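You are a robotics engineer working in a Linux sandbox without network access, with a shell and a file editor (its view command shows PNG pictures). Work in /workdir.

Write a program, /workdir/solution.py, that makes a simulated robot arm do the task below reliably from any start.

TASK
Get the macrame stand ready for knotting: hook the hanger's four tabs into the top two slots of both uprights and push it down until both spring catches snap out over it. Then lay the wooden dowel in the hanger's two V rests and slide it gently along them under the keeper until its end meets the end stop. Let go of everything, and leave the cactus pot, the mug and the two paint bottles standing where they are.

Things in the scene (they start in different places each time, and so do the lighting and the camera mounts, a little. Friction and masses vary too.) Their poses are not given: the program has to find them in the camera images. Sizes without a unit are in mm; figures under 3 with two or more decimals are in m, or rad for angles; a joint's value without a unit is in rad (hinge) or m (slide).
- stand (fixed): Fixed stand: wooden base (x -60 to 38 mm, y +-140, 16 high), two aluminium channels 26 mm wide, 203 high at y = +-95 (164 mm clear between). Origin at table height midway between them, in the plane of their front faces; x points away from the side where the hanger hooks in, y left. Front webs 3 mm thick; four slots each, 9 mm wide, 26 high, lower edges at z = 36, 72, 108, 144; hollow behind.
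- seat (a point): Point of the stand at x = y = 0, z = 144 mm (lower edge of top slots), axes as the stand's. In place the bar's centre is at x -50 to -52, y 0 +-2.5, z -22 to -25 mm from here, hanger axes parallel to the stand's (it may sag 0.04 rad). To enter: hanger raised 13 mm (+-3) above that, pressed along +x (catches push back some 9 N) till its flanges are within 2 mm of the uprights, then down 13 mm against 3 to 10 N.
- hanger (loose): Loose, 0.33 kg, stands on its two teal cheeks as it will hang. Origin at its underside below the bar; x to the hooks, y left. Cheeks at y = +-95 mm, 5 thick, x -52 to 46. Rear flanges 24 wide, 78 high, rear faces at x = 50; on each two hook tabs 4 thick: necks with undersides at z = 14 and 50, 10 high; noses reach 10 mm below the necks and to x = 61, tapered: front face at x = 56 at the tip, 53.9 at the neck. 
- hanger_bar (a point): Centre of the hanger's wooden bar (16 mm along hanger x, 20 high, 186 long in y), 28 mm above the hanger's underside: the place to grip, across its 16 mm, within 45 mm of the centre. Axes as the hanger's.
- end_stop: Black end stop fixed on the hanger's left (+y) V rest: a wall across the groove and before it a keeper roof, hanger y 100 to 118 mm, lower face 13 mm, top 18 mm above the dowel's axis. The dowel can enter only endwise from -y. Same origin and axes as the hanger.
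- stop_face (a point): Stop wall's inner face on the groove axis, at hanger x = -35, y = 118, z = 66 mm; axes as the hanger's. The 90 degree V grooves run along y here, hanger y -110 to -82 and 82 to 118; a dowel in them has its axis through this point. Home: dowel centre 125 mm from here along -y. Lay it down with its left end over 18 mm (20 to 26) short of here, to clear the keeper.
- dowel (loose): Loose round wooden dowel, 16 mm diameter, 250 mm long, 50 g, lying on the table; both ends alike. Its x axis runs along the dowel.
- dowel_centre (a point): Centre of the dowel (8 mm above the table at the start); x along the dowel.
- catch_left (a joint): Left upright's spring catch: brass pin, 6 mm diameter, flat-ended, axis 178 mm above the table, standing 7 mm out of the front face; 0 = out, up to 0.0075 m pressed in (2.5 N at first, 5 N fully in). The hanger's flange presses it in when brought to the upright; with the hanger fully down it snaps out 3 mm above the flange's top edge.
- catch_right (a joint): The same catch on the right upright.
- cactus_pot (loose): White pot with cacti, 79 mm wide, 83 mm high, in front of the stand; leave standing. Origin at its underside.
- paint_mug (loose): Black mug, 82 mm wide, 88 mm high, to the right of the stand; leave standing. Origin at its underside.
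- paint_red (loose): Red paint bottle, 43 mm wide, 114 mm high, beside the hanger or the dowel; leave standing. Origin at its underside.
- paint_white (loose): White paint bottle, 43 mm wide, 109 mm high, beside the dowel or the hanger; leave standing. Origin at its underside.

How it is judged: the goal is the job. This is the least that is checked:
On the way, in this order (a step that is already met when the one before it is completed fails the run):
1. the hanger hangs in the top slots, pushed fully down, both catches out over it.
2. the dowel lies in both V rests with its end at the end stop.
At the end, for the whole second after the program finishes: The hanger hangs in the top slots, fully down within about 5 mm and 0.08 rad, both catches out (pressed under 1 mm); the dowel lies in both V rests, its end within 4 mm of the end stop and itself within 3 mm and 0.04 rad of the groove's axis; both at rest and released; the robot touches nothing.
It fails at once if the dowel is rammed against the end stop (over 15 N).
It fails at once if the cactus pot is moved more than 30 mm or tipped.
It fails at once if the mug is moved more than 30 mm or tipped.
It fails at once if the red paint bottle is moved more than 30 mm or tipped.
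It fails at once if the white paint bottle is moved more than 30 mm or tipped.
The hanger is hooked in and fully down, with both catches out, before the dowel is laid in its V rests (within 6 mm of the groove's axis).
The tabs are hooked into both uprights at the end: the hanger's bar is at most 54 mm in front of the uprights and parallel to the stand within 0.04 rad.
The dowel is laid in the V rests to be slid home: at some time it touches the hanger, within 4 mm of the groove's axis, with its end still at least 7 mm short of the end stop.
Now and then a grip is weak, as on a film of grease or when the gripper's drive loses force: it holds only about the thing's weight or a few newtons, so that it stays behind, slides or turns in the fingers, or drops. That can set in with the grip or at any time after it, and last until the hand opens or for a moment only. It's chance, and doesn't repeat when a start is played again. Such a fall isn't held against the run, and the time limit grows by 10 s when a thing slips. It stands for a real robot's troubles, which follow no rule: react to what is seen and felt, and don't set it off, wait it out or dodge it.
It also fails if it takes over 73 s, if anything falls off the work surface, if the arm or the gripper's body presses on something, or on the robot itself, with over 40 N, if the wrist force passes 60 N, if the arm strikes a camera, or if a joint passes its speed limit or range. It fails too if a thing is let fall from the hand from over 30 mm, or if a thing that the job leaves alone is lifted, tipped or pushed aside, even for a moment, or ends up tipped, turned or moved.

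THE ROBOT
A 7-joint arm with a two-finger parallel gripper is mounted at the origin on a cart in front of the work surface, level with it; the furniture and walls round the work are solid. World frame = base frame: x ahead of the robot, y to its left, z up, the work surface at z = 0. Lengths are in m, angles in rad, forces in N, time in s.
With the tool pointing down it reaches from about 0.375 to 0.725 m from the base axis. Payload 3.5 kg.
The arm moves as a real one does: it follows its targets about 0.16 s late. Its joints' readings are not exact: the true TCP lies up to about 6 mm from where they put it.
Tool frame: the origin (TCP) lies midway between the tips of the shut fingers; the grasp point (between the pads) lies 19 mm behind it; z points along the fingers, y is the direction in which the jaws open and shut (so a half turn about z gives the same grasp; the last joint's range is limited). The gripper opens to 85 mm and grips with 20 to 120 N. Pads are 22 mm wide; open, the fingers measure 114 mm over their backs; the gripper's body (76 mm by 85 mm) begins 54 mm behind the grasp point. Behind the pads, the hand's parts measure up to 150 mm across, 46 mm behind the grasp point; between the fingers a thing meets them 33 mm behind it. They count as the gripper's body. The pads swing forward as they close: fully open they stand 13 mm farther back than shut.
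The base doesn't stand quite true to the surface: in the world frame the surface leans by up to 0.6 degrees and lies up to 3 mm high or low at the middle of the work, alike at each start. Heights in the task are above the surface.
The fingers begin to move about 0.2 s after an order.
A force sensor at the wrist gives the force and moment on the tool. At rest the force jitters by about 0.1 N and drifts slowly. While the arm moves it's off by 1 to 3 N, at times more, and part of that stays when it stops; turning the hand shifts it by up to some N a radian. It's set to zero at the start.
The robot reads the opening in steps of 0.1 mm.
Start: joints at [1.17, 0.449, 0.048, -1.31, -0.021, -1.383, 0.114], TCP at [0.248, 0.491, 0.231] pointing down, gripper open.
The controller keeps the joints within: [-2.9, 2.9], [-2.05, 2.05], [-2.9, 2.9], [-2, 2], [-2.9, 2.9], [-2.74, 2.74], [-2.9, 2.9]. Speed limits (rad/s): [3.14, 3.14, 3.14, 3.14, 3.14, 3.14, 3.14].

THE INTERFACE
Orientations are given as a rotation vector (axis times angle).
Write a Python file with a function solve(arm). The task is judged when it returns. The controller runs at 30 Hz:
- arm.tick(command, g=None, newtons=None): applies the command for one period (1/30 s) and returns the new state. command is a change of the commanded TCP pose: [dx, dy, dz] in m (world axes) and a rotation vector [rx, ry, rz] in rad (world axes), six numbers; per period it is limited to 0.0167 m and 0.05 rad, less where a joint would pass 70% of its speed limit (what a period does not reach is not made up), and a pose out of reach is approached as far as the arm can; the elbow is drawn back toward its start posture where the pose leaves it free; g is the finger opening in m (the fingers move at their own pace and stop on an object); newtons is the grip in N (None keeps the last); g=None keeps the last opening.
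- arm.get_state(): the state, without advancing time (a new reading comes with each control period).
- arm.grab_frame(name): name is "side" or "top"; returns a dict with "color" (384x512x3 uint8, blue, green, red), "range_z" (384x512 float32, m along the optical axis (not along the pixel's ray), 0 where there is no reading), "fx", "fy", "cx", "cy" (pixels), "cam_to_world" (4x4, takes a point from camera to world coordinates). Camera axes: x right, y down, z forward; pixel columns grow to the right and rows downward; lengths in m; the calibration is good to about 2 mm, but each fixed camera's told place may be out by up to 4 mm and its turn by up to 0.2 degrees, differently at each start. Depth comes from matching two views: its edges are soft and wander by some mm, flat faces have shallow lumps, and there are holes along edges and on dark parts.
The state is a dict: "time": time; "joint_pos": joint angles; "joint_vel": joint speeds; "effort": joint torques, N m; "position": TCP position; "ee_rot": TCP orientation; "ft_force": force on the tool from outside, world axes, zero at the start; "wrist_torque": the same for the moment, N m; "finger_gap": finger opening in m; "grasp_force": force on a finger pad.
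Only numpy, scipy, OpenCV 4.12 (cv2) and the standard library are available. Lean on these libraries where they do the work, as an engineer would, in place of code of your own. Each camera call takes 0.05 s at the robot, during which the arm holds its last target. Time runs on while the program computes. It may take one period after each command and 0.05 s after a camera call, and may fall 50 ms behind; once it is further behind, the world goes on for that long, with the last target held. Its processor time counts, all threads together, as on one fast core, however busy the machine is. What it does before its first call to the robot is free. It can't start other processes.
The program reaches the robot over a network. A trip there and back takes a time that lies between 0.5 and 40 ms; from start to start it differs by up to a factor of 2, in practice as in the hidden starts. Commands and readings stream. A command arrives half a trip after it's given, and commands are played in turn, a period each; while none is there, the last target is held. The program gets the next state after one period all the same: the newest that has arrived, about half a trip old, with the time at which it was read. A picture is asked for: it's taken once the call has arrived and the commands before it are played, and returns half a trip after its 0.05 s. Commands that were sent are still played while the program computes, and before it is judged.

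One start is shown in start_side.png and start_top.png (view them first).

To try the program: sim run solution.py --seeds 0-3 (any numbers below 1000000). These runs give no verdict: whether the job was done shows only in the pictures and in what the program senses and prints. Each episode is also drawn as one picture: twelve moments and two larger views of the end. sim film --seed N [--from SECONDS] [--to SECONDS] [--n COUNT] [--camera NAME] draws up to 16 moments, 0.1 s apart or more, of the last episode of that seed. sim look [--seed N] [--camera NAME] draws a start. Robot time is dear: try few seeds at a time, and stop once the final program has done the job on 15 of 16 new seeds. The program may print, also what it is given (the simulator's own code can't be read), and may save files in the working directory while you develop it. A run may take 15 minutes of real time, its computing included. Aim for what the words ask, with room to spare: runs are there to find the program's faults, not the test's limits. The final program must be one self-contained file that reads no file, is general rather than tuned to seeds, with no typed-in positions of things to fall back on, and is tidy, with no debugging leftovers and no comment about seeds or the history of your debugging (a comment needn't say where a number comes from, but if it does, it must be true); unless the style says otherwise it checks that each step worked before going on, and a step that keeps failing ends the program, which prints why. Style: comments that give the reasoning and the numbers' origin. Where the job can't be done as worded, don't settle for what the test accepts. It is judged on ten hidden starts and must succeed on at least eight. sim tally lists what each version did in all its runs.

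View /workdir/start_side.png

View /workdir/start_top.png

```bash
cd /workdir; ls -la; sim --help; sim run --help; sim look --help; sim film --help; nproc; python3 -c "import numpy,scipy,cv2;print(numpy.__version__,scipy.__version__)"; pip list 2>/dev/null
```

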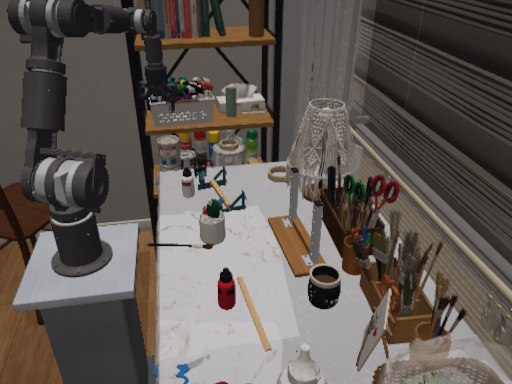

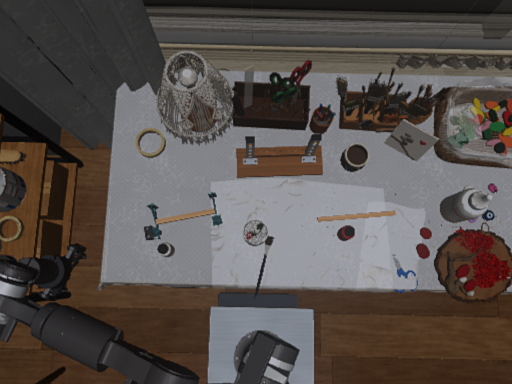

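```text
total 580
drwxr-xr-x  3 agent agent   4096 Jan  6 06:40 .
drwxr-xr-x 23 root  root    4096 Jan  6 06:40 ..
drwxr-xr-x  2 agent agent   4096 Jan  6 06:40 pics
-rw-r--r--  1 agent agent 306950 Jan  1  1970 start_side.png
-rw-r--r--  1 agent agent 272205 Jan  1  1970 start_top.png
usage: sim [-h] {run,look,film,tally} ...

positional arguments:
  {run,look,film,tally}

options:
  -h, --help            show this help message and exit
usage: sim run [-h] [--seeds SEEDS] [--film] program

positional arguments:
  program

options:
  -h, --help     show this help message and exit
  --seeds SEEDS
  --film
usage: sim look [-h] [--seed SEED] [--camera CAMERA]

options:
  -h, --help       show this help message and exit
  --seed SEED
  --camera CAMERA
usage: sim film [-h] [--seed SEED] [--from START] [--to STOP] [--n N]
                [--camera CAMERA]

options:
  -h, --help       show this help message and exit
  --seed SEED
  --from START
  --to STOP
  --n N
  --camera CAMERA
4
2.3.5 1.16.1
```

```bash
cd /workdir; mkdir -p data; cat > cap.py <<'E'
import numpy as np, pickle, os, time
def solve(arm):
    s=arm.get_state()
    fr={n:[arm.grab_frame(n) for _ in range(4)] for n in ("top","side")}
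    k=len(os.listdir('/workdir/data'))
    import hashlib
    name='/workdir/data/c%s.pkl'%hashlib.md5(fr['top'][0]['cam_to_world'].tobytes()).hexdigest()[:6]
    pickle.dump((s,fr),open(name,'wb'))
    print(name,s)
    for n in fr: print({k:v for k,v in fr[n][0].items() if k not in('color','range_z')})
E
sim run cap.py --seeds 0-5; ls data pics
```

```text
seed 0: ran (1.77 s)
  peaks (forces smoothed over 0.04 s; joint_speed as a share of its limit): {'wrist_N': 0.02, 'joint_speed': 0.0}
  printed:
    /workdir/data/c5b2580.pkl {'time': 0.0, 'joint_pos': array([ 1.1690049 ,  0.45128531,  0.05051292, -1.31236132, -0.01753738,
           -1.38270726,  0.11438196]), 'joint_vel': array([-0.00314934, -0.00129173, -0.00249657,  0.00059584,  0.0015023 ,
            0.00431054,  0.00060275]), 'effort': array([-8.64572675e-02, -3.28038792e+01, -2.07423063e+00,  1.40073350e+01,
           -1.27479177e+00,  1.01944740e-03,  5.40893405e-02]), 'position': array([0.24574778, 0.49114459, 0.22876879]), 'ee_rot': array([-2.67444216, -1.64605041,  0.00986957]), 'ft_force': array([0., 0., 0.]), 'wrist_torque': array([-0.00305568, -0.00197653, -0.00459623]), 'grasp_force': 0.0, 'finger_gap': 0.085347}
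    {'fx': 454.0267694676438, 'fy': 454.0267694676438, 'cx': 250.30623288171074, 'cy': 188.7982649757271, 'cam_to_world': array([[ 0.00401237, -0.98331673,  0.18185741,  0.26135771],
           [-0.99998464, -0.00325011,  0.00448936,  0.05758967],
           [-0.00382341, -0.18187263, -0.98331466,  1.41885114],
           [ 0.        ,  0.        ,  0.        ,  1.        ]])}
    {'fx': 452.0921370041009, 'fy': 452.0921370041009, 'cx': 248.2934837482051, 'cy': 189.94282212186567, 'cam_to_world': array([[ 0.98193335, -0.11129658,  0.15303586,  0.28320213],
           [-0.18822244, -0.49124353,  0.8504423 , -1.07440222],
           [-0.01947344, -0.86388244, -0.50331692,  0.78700083],
           [ 0.        ,  0.        ,  0.        ,  1.        ]])}
seed 1: ran (1.77 s)
  peaks (forces smoothed over 0.04 s; joint_speed as a share of its limit): {'wrist_N': 0.02, 'joint_speed': 0.0}
  printed:
    /workdir/data/c3d403f.pkl {'time': 0.0, 'joint_pos': array([ 1.16901655,  0.45129599,  0.05049666, -1.31237292, -0.01753408,
           -1.38267643,  0.11435893]), 'joint_vel': array([-0.00269126, -0.00012837,  0.00348   ,  0.00330583,  0.00189552,
            0.00193274,  0.00150021]), 'effort': array([-7.89883097e-02, -3.27483030e+01, -2.04751315e+00,  1.40734922e+01,
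           -1.22528525e+00,  2.23645786e-02,  5.32191676e-02]), 'position': array([0.24574964, 0.49114806, 0.22875926]), 'ee_rot': array([-2.6744239 , -1.64607524,  0.00985621]), 'ft_force': array([0., 0., 0.]), 'wrist_torque': array([ 0.00453561, -0.01037726,  0.00307022]), 'grasp_force': 0.0, 'finger_gap': 0.085347}
    {'fx': 454.0267694676438, 'fy': 454.0267694676438, 'cx': 250.30623288171074, 'cy': 188.7982649757271, 'cam_to_world': array([[-1.91609884e-02, -9.87334794e-01,  1.57489242e-01,
             2.63609192e-01],
           [-9.99815542e-01,  1.91295101e-02, -1.71581907e-03,
             4.61626072e-02],
           [-1.31860418e-03, -1.57493069e-01, -9.87519212e-01,
             1.41588449e+00],
           [ 0.00000000e+00,  0.00000000e+00,  0.00000000e+00,
             1.00000000e+00]])}
    {'fx': 452.0921370041009, 'fy': 452.0921370041009, 'cx': 248.2934837482051, 'cy': 189.94282212186567, 'cam_to_world': array([[ 0.98541359, -0.09804873,  0.13909173,  0.30071531],
           [-0.16991873, -0.52191936,  0.8358994 , -1.06934779],
           [-0.00936421, -0.84734092, -0.53096674,  0.81000555],
           [ 0.        ,  0.        ,  0.        ,  1.        ]])}
seed 2: ran (1.77 s)
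  peaks (forces smoothed over 0.04 s; joint_speed as a share of its limit): {'wrist_N': 0.02, 'joint_speed': 0.0}
  printed:
    /workdir/data/c9a869d.pkl {'time': 0.0, 'joint_pos': array([ 1.16903224,  0.45129639,  0.05050416, -1.31236241, -0.01754676,
           -1.38266708,  0.1143667 ]), 'joint_vel': array([ 0.001936  ,  0.00112149,  0.00197508, -0.00168791,  0.00150881,
            0.00033435,  0.00053188]), 'effort': array([-8.74598824e-02, -3.27993156e+01, -2.13057609e+00,  1.40067288e+01,
           -1.25956609e+00,  4.79132088e-03, -6.02504123e-03]), 'position': array([0.2457451 , 0.49115941, 0.22876318]), 'ee_rot': array([-2.67440604, -1.64609529,  0.00982306]), 'ft_force': array([0., 0., 0.]), 'wrist_torque': array([ 0.00114228,  0.00595933, -0.00324568]), 'grasp_force': 0.0, 'finger_gap': 0.085347}
    {'fx': 454.0267694676438, 'fy': 454.0267694676438, 'cx': 250.30623288171074, 'cy': 188.7982649757271, 'cam_to_world': array([[-0.02870742, -0.98391633,  0.17630811,  0.24811241],
           [-0.99949307,  0.03068364,  0.0084923 ,  0.03942654],
           [-0.01376549, -0.17597494, -0.9842984 ,  1.442468  ],
           [ 0.        ,  0.        ,  0.        ,  1.        ]])}
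    {'fx': 452.0921370041009, 'fy': 452.0921370041009, 'cx': 248.2934837482051, 'cy': 189.94282212186567, 'cam_to_world': array([[ 0.9840019 , -0.10216064,  0.14595707,  0.30524415],
           [-0.17743647, -0.48831199,  0.85443999, -1.07559918],
           [-0.01601755, -0.86666868, -0.49862695,  0.80470195],
           [ 0.        ,  0.        ,  0.        ,  1.        ]])}
seed 3: ran (1.76 s)
  peaks (forces smoothed over 0.04 s; joint_speed as a share of its limit): {'wrist_N': 0.02, 'joint_speed': 0.0}
  printed:
    /workdir/data/cd5d1e9.pkl {'time': 0.0, 'joint_pos': array([ 1.16902093,  0.45129429,  0.05049252, -1.31236373, -0.0175184 ,
           -1.38268257,  0.11437037]), 'joint_vel': array([ 3.00834448e-04,  1.73974561e-03, -5.20414044e-04, -9.58549209e-04,
           -8.86003038e-06, -2.35109510e-03,  1.23370769e-04]), 'effort': array([-3.10356144e-02, -3.27755827e+01, -2.10156040e+00,  1.39559738e+01,
           -1.26101097e+00,  3.70491069e-02,  6.48181456e-02]), 'position': array([0.2457452 , 0.49115103, 0.22876287]), 'ee_rot': array([-2.6744239 , -1.64604957,  0.00986352]), 'ft_force': array([0., 0., 0.]), 'wrist_torque': array([-0.00301864, -0.00419646, -0.00641711]), 'grasp_force': 0.0, 'finger_gap': 0.085347}
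    {'fx': 454.0267694676438, 'fy': 454.0267694676438, 'cx': 250.30623288171074, 'cy': 188.7982649757271, 'cam_to_world': array([[-0.01241652, -0.98628044,  0.16461081,  0.26359814],
           [-0.99984782,  0.01426365,  0.01004384,  0.03890532],
           [-0.01225399, -0.16446105, -0.98630746,  1.43781241],
           [ 0.        ,  0.        ,  0.        ,  1.        ]])}
    {'fx': 452.0921370041009, 'fy': 452.0921370041009, 'cx': 248.2934837482051, 'cy': 189.94282212186567, 'cam_to_world': array([[ 0.98504355, -0.06690214,  0.15878699,  0.28285264],
           [-0.17060294, -0.50791987,  0.84434119, -1.07892579],
           [ 0.02416283, -0.85880237, -0.51173689,  0.80101512],
           [ 0.        ,  0.        ,  0.        ,  1.        ]])}
seed 4: ran (1.77 s)
  peaks (forces smoothed over 0.04 s; joint_speed as a share of its limit): {'wrist_N': 0.02, 'joint_speed': 0.0}
  printed:
    /workdir/data/c5d7629.pkl {'time': 0.0, 'joint_pos': array([ 1.1690193 ,  0.45129648,  0.05050087, -1.31235439, -0.01753165,
           -1.38268337,  0.11434508]), 'joint_vel': array([-0.00092248, -0.00138546, -0.00134036,  0.00133463,  0.00119258,
           -0.00107257,  0.00011525]), 'effort': array([-6.75154196e-02, -3.28442937e+01, -2.12186972e+00,  1.40169209e+01,
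           -1.28629325e+00,  7.79561775e-02, -1.94883540e-02]), 'position': array([0.24574767, 0.4911548 , 0.22876538]), 'ee_rot': array([-2.67439911, -1.64609607,  0.0098464 ]), 'ft_force': array([0., 0., 0.]), 'wrist_torque': array([ 0.01191926, -0.00856091,  0.01279992]), 'grasp_force': 0.0, 'finger_gap': 0.085347}
    {'fx': 454.0267694676438, 'fy': 454.0267694676438, 'cx': 250.30623288171074, 'cy': 188.7982649757271, 'cam_to_world': array([[-0.03068481, -0.98230998,  0.18473101,  0.2650849 ],
           [-0.99952152,  0.03087635, -0.00184042,  0.04566728],
           [-0.00389596, -0.18469909, -0.9827874 ,  1.41328281],
           [ 0.        ,  0.        ,  0.        ,  1.        ]])}
    {'fx': 452.0921370041009, 'fy': 452.0921370041009, 'cx': 248.2934837482051, 'cy': 189.94282212186567, 'cam_to_world': array([[ 0.98436616, -0.07387346,  0.15989363,  0.29077241],
           [-0.17506173, -0.51037068,  0.84194724, -1.06738456],
           [ 0.01940746, -0.85677563, -0.51532404,  0.81107802],
           [ 0.        ,  0.        ,  0.        ,  1.        ]])}
seed 5: ran (1.79 s)
  peaks (forces smoothed over 0.04 s; joint_speed as a share of its limit): {'wrist_N': 0.02, 'joint_speed': 0.0}
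  printed:
    /workdir/data/cb2d0e8.pkl {'time': 0.0, 'joint_pos': array([ 1.16902181,  0.45128412,  0.05049784, -1.31238151, -0.01752944,
           -1.38269801,  0.11434155]), 'joint_vel': array([-0.00155325, -0.00277118,  0.00105037,  0.000547  ,  0.00137194,
           -0.00439597, -0.00170098]), 'effort': array([-4.43347510e-02, -3.28577922e+01, -2.07093331e+00,  1.39303924e+01,
           -1.29632209e+00, -9.01092321e-03,  7.67691227e-02]), 'position': array([0.24574163, 0.49114074, 0.22876239]), 'ee_rot': array([-2.67441141, -1.64611008,  0.00988318]), 'ft_force': array([0., 0., 0.]), 'wrist_torque': array([-0.00100731,  0.00269626,  0.00432214]), 'grasp_force': 0.0, 'finger_gap': 0.085347}
    {'fx': 454.0267694676438, 'fy': 454.0267694676438, 'cx': 250.30623288171074, 'cy': 188.7982649757271, 'cam_to_world': array([[-0.01869705, -0.98159325,  0.19006608,  0.23782693],
           [-0.99980855,  0.01945263,  0.00211032,  0.04540086],
           [-0.00576876, -0.18999024, -0.98176903,  1.44407763],
           [ 0.        ,  0.        ,  0.        ,  1.        ]])}
    {'fx': 452.0921370041009, 'fy': 452.0921370041009, 'cx': 248.2934837482051, 'cy': 189.94282212186567, 'cam_to_world': array([[ 0.98743544, -0.09476405,  0.12645561,  0.31378578],
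           [-0.15690248, -0.49282634,  0.85586437, -1.07841552],
           [-0.01878452, -0.86495201, -0.50150291,  0.793721  ],
           [ 0.        ,  0.        ,  0.        ,  1.        ]])}
6 run
data:
c3d403f.pkl
c5b2580.pkl
c5d7629.pkl
c9a869d.pkl
cb2d0e8.pkl
cd5d1e9.pkl

pics:
```

```bash
cd /workdir; mkdir -p v; cat > view.py <<'E'
import pickle,cv2,numpy as np
names=['5b2580','3d403f','9a869d','d5d1e9','5d7629','b2d0e8']
D=[pickle.load(open(f'data/c{n}.pkl','rb')) for n in names]
def cloud(f,z=None):
    z=f['range_z'] if z is None else z
    v,u=np.mgrid[:384,:512]
    P=np.stack([(u-f['cx'])/f['fx']*z,(v-f['cy'])/f['fy']*z,z],-1)
    T=f['cam_to_world'];return P@T[:3,:3].T+T[:3,3]
if __name__=='__main__':
    cv2.imwrite('v/tops.png',np.vstack([np.hstack([cv2.resize(D[i+j][1]['top'][0]['color'][100:300,110:440],None,fx=2.5,fy=2.5,interpolation=cv2.INTER_CUBIC) for j in range(2)]) for i in (0,2,4)]))
    cv2.imwrite('v/sides.png',np.vstack([np.hstack([cv2.resize(D[i+j][1]['side'][0]['color'][140:380,140:370],None,fx=2.6,fy=2.6,interpolation=cv2.INTER_CUBIC) for j in range(3)]) for i in (0,3)]))
    for n,sl in (('top',np.s_[110:280,120:420]),('side',np.s_[150:360,160:360])):
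        f=D[0][1][n][0];P=cloud(f)
        h=cv2.applyColorMap(np.clip((P[...,2]+.01)/.15*255,0,255).astype('u1'),cv2.COLORMAP_TURBO);h[f['range_z']==0]=0
        a=[cv2.resize(x[sl],None,fx=4.5,fy=4.5,interpolation=cv2.INTER_NEAREST) for x in (f['color'],h)]
        cv2.imwrite(f'v/{n}0.png',np.vstack(a) if n=='top' else np.hstack(a))
        Z=np.stack([g['range_z'] for g in D[0][1][n]]);m=(Z>0).all(0)
        print(n,np.median(Z.std(0)[sl][m[sl]]), np.stack([g['color'] for g in D[0][1][n]]).astype(float).std(0).mean())
E
python3 view.py
```

View /workdir/v/tops.png

View /workdir/v/sides.png

View /workdir/v/top0.png

View /workdir/v/side0.png

```text
top 0.0028216403 0.5860692488543503
side 0.0026749151 0.678514554302613
```

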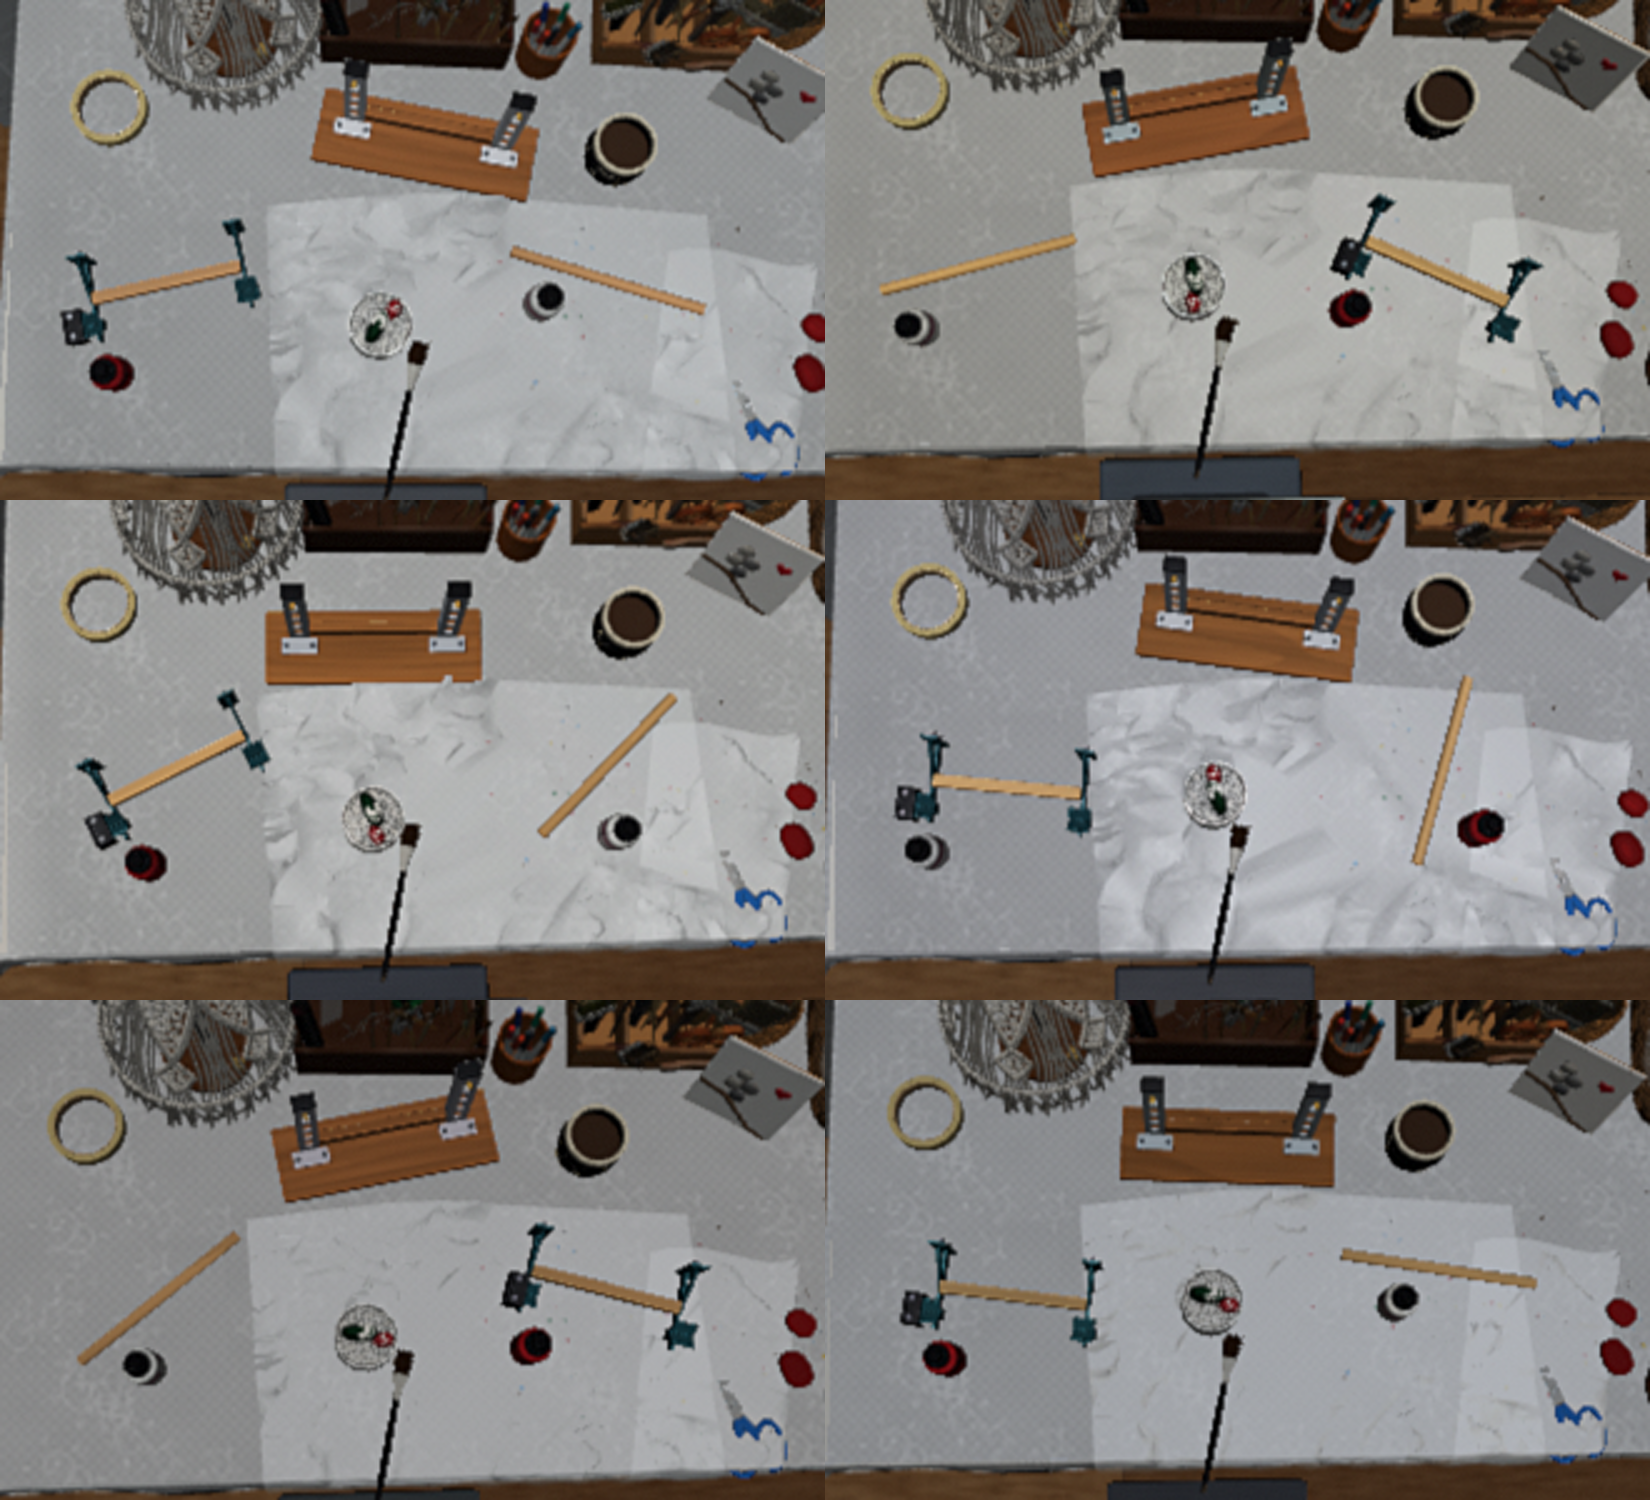

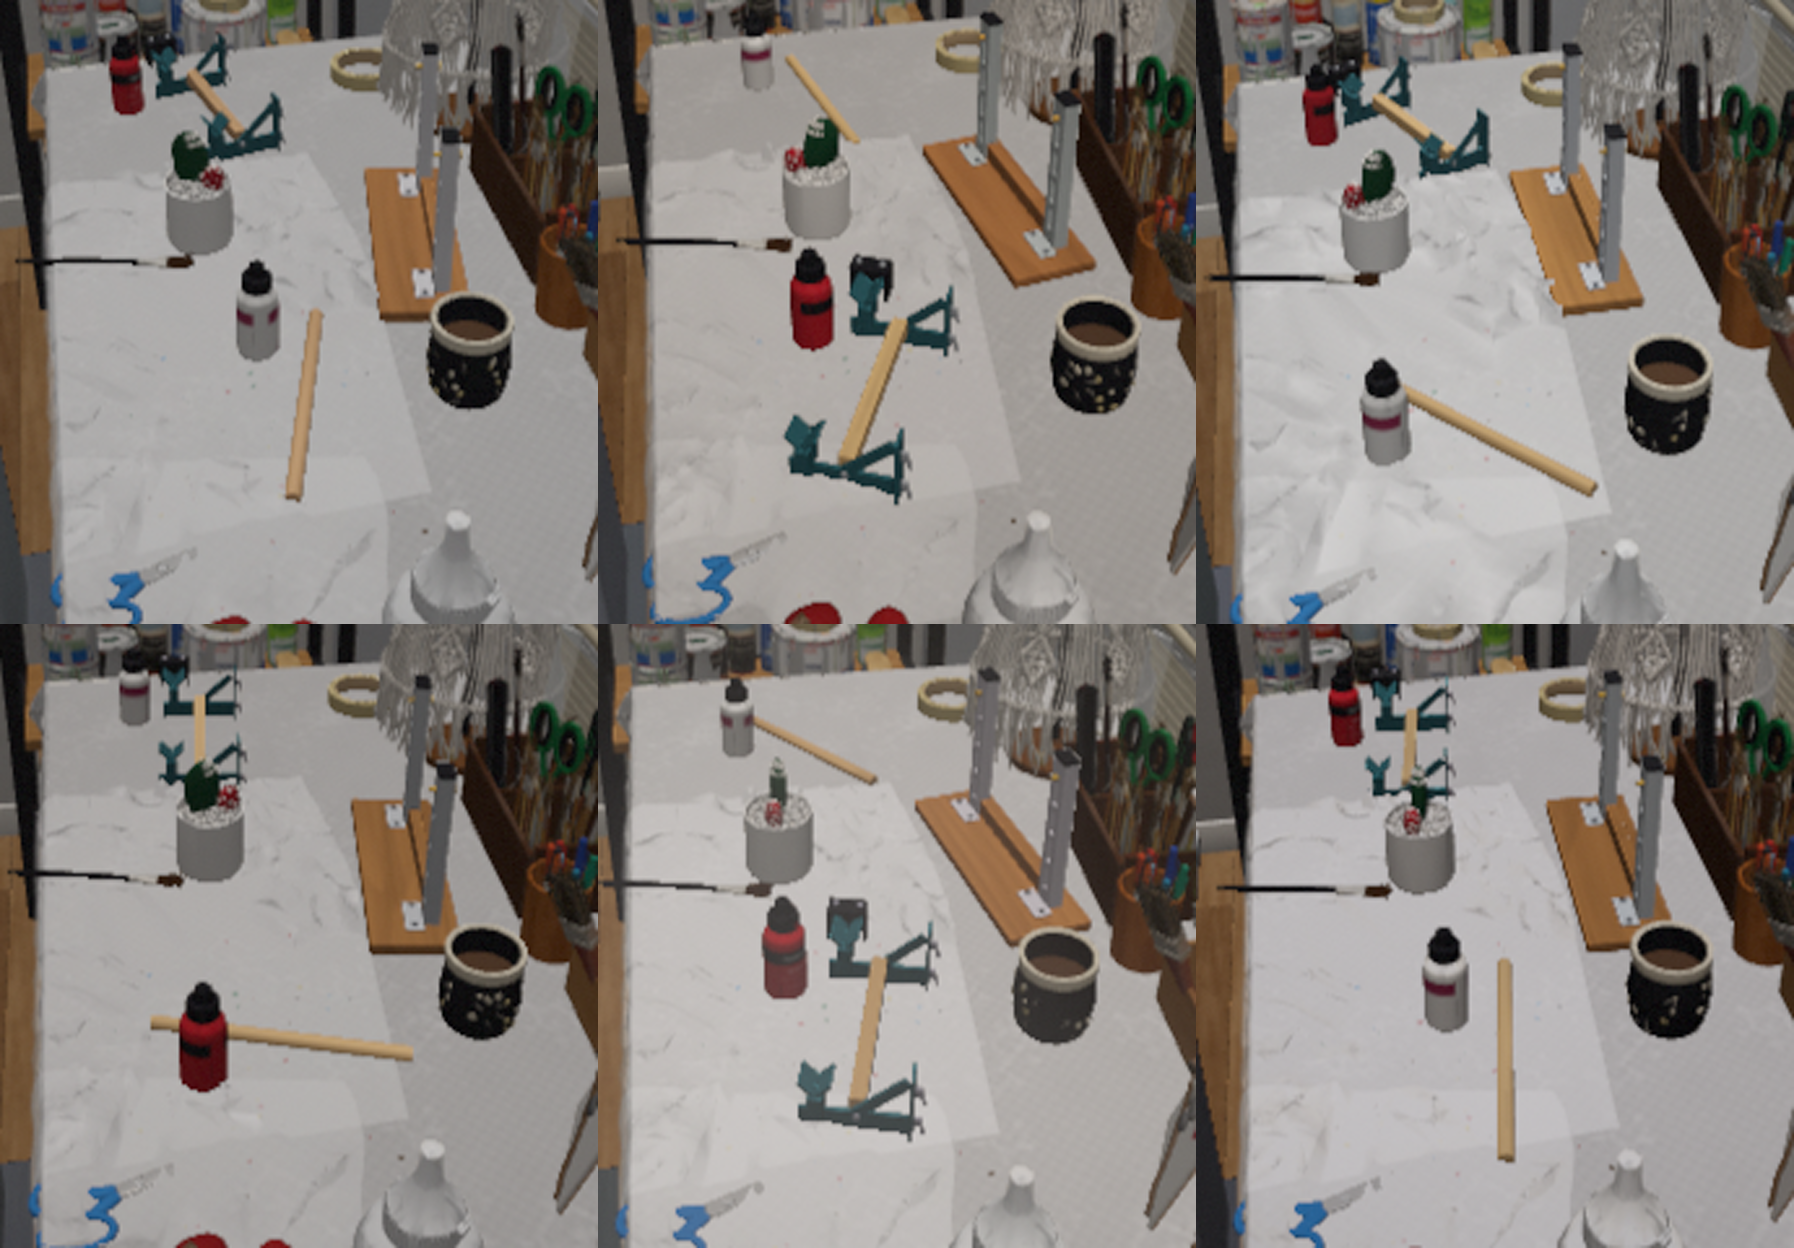

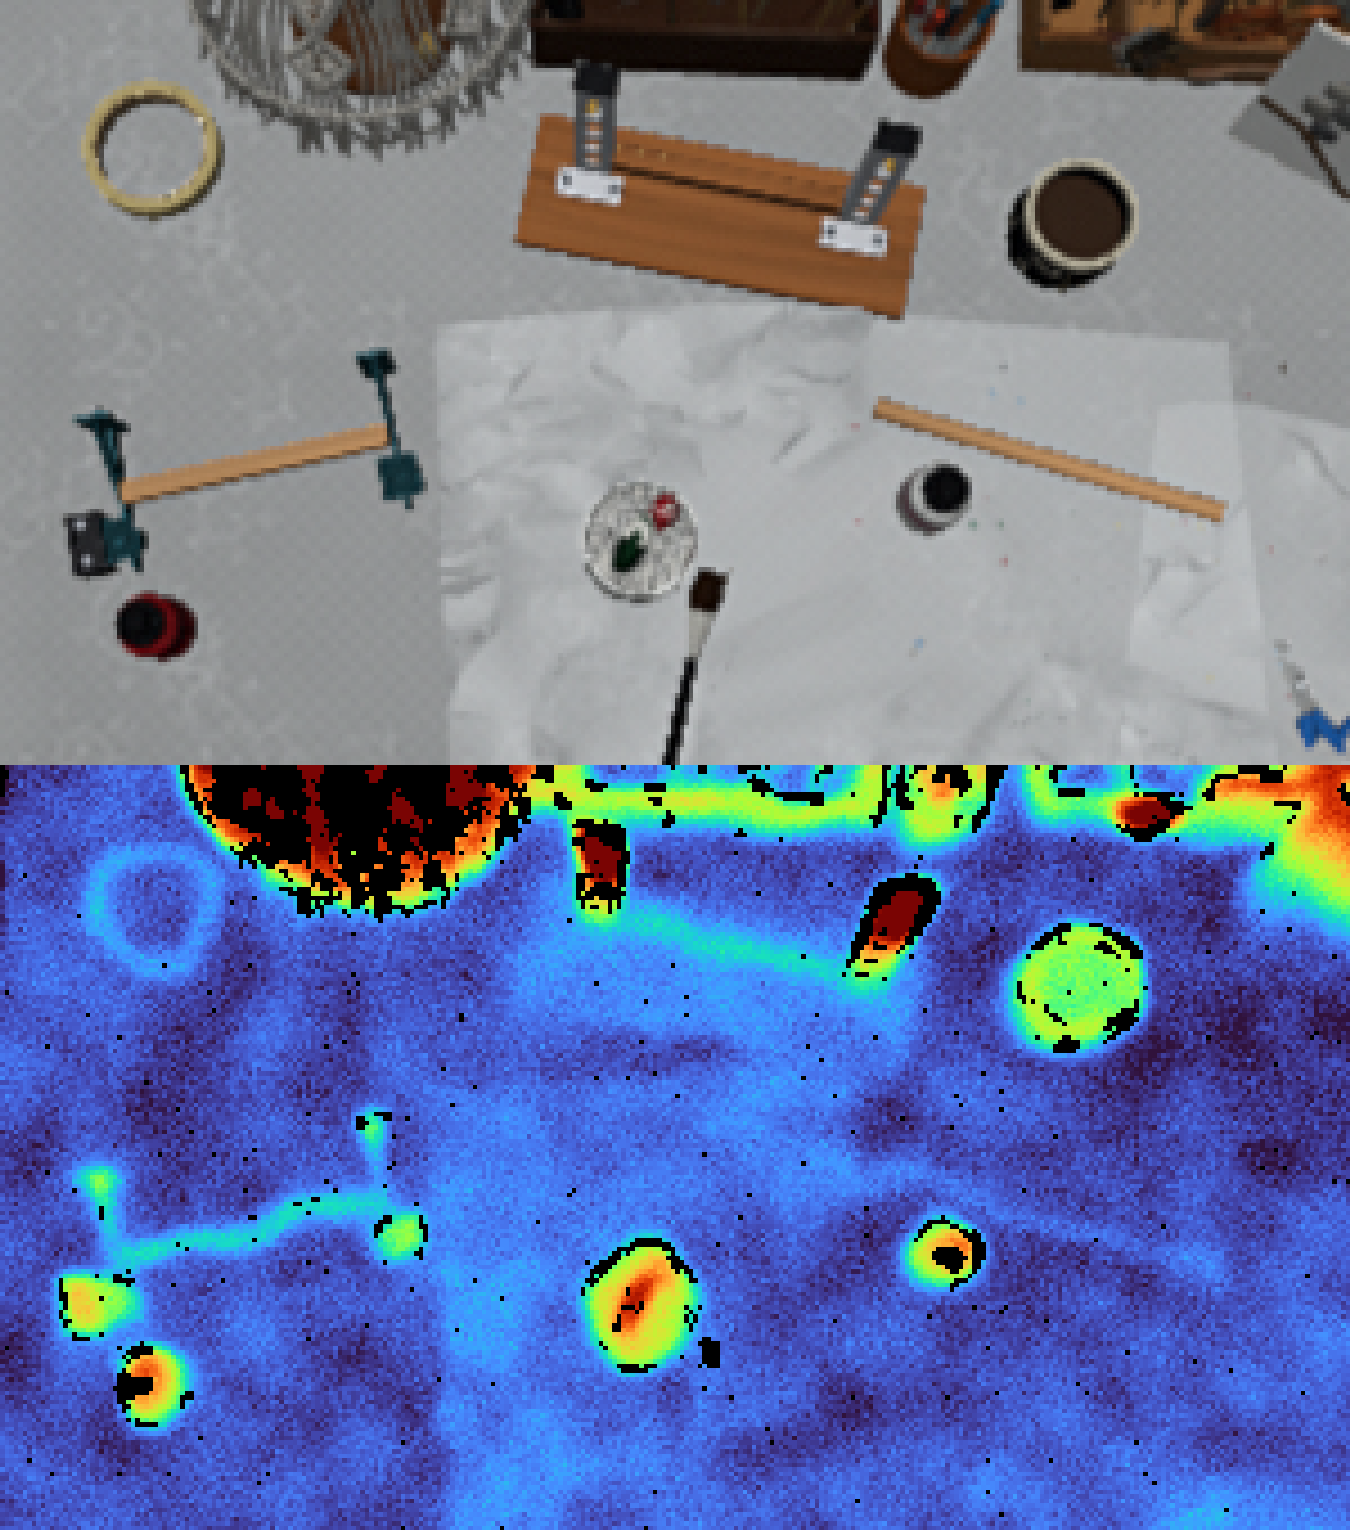

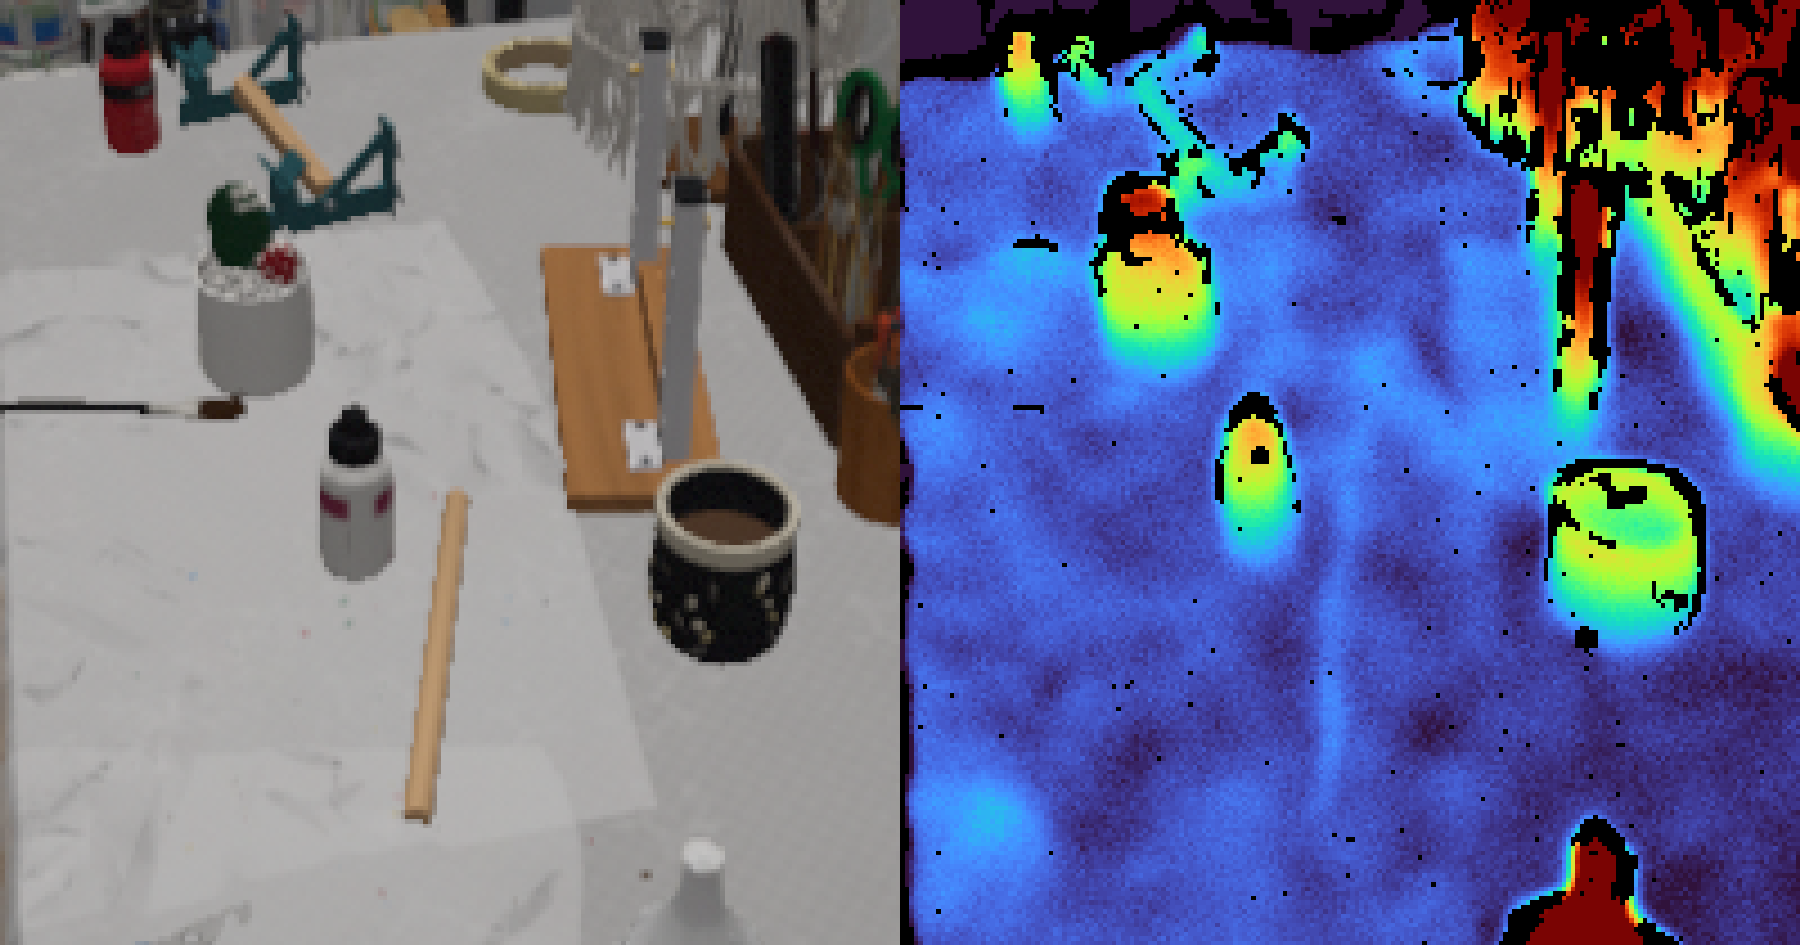

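```bash
cd /workdir; sim look --seed 1; sim look --seed 1 --camera foo; ls pics pics/*; cat > v2.py <<'E'
from view import *
def crop(i,n,y,x,h=90,w=90): return cv2.resize(np.clip(np.mean([f['color'] for f in D[i][1][n]],0)[y:y+h,x:x+w]*1.5,0,255).astype('u1'),None,fx=9,fy=9,interpolation=cv2.INTER_CUBIC)
cv2.imwrite('v/h.png',np.vstack([np.hstack([crop(1,'side',232,200,105),crop(4,'side',238,205,105)]),np.hstack([crop(1,'top',172,305,70,90),crop(3,'top',186,132,70)])]))
E
python3 v2.py
```

View /workdir/v/h.png

```text
picture: /workdir/pics/look_1.png
pics/look_1.png

pics:
look_1.png
refused: cameras: side, top
```

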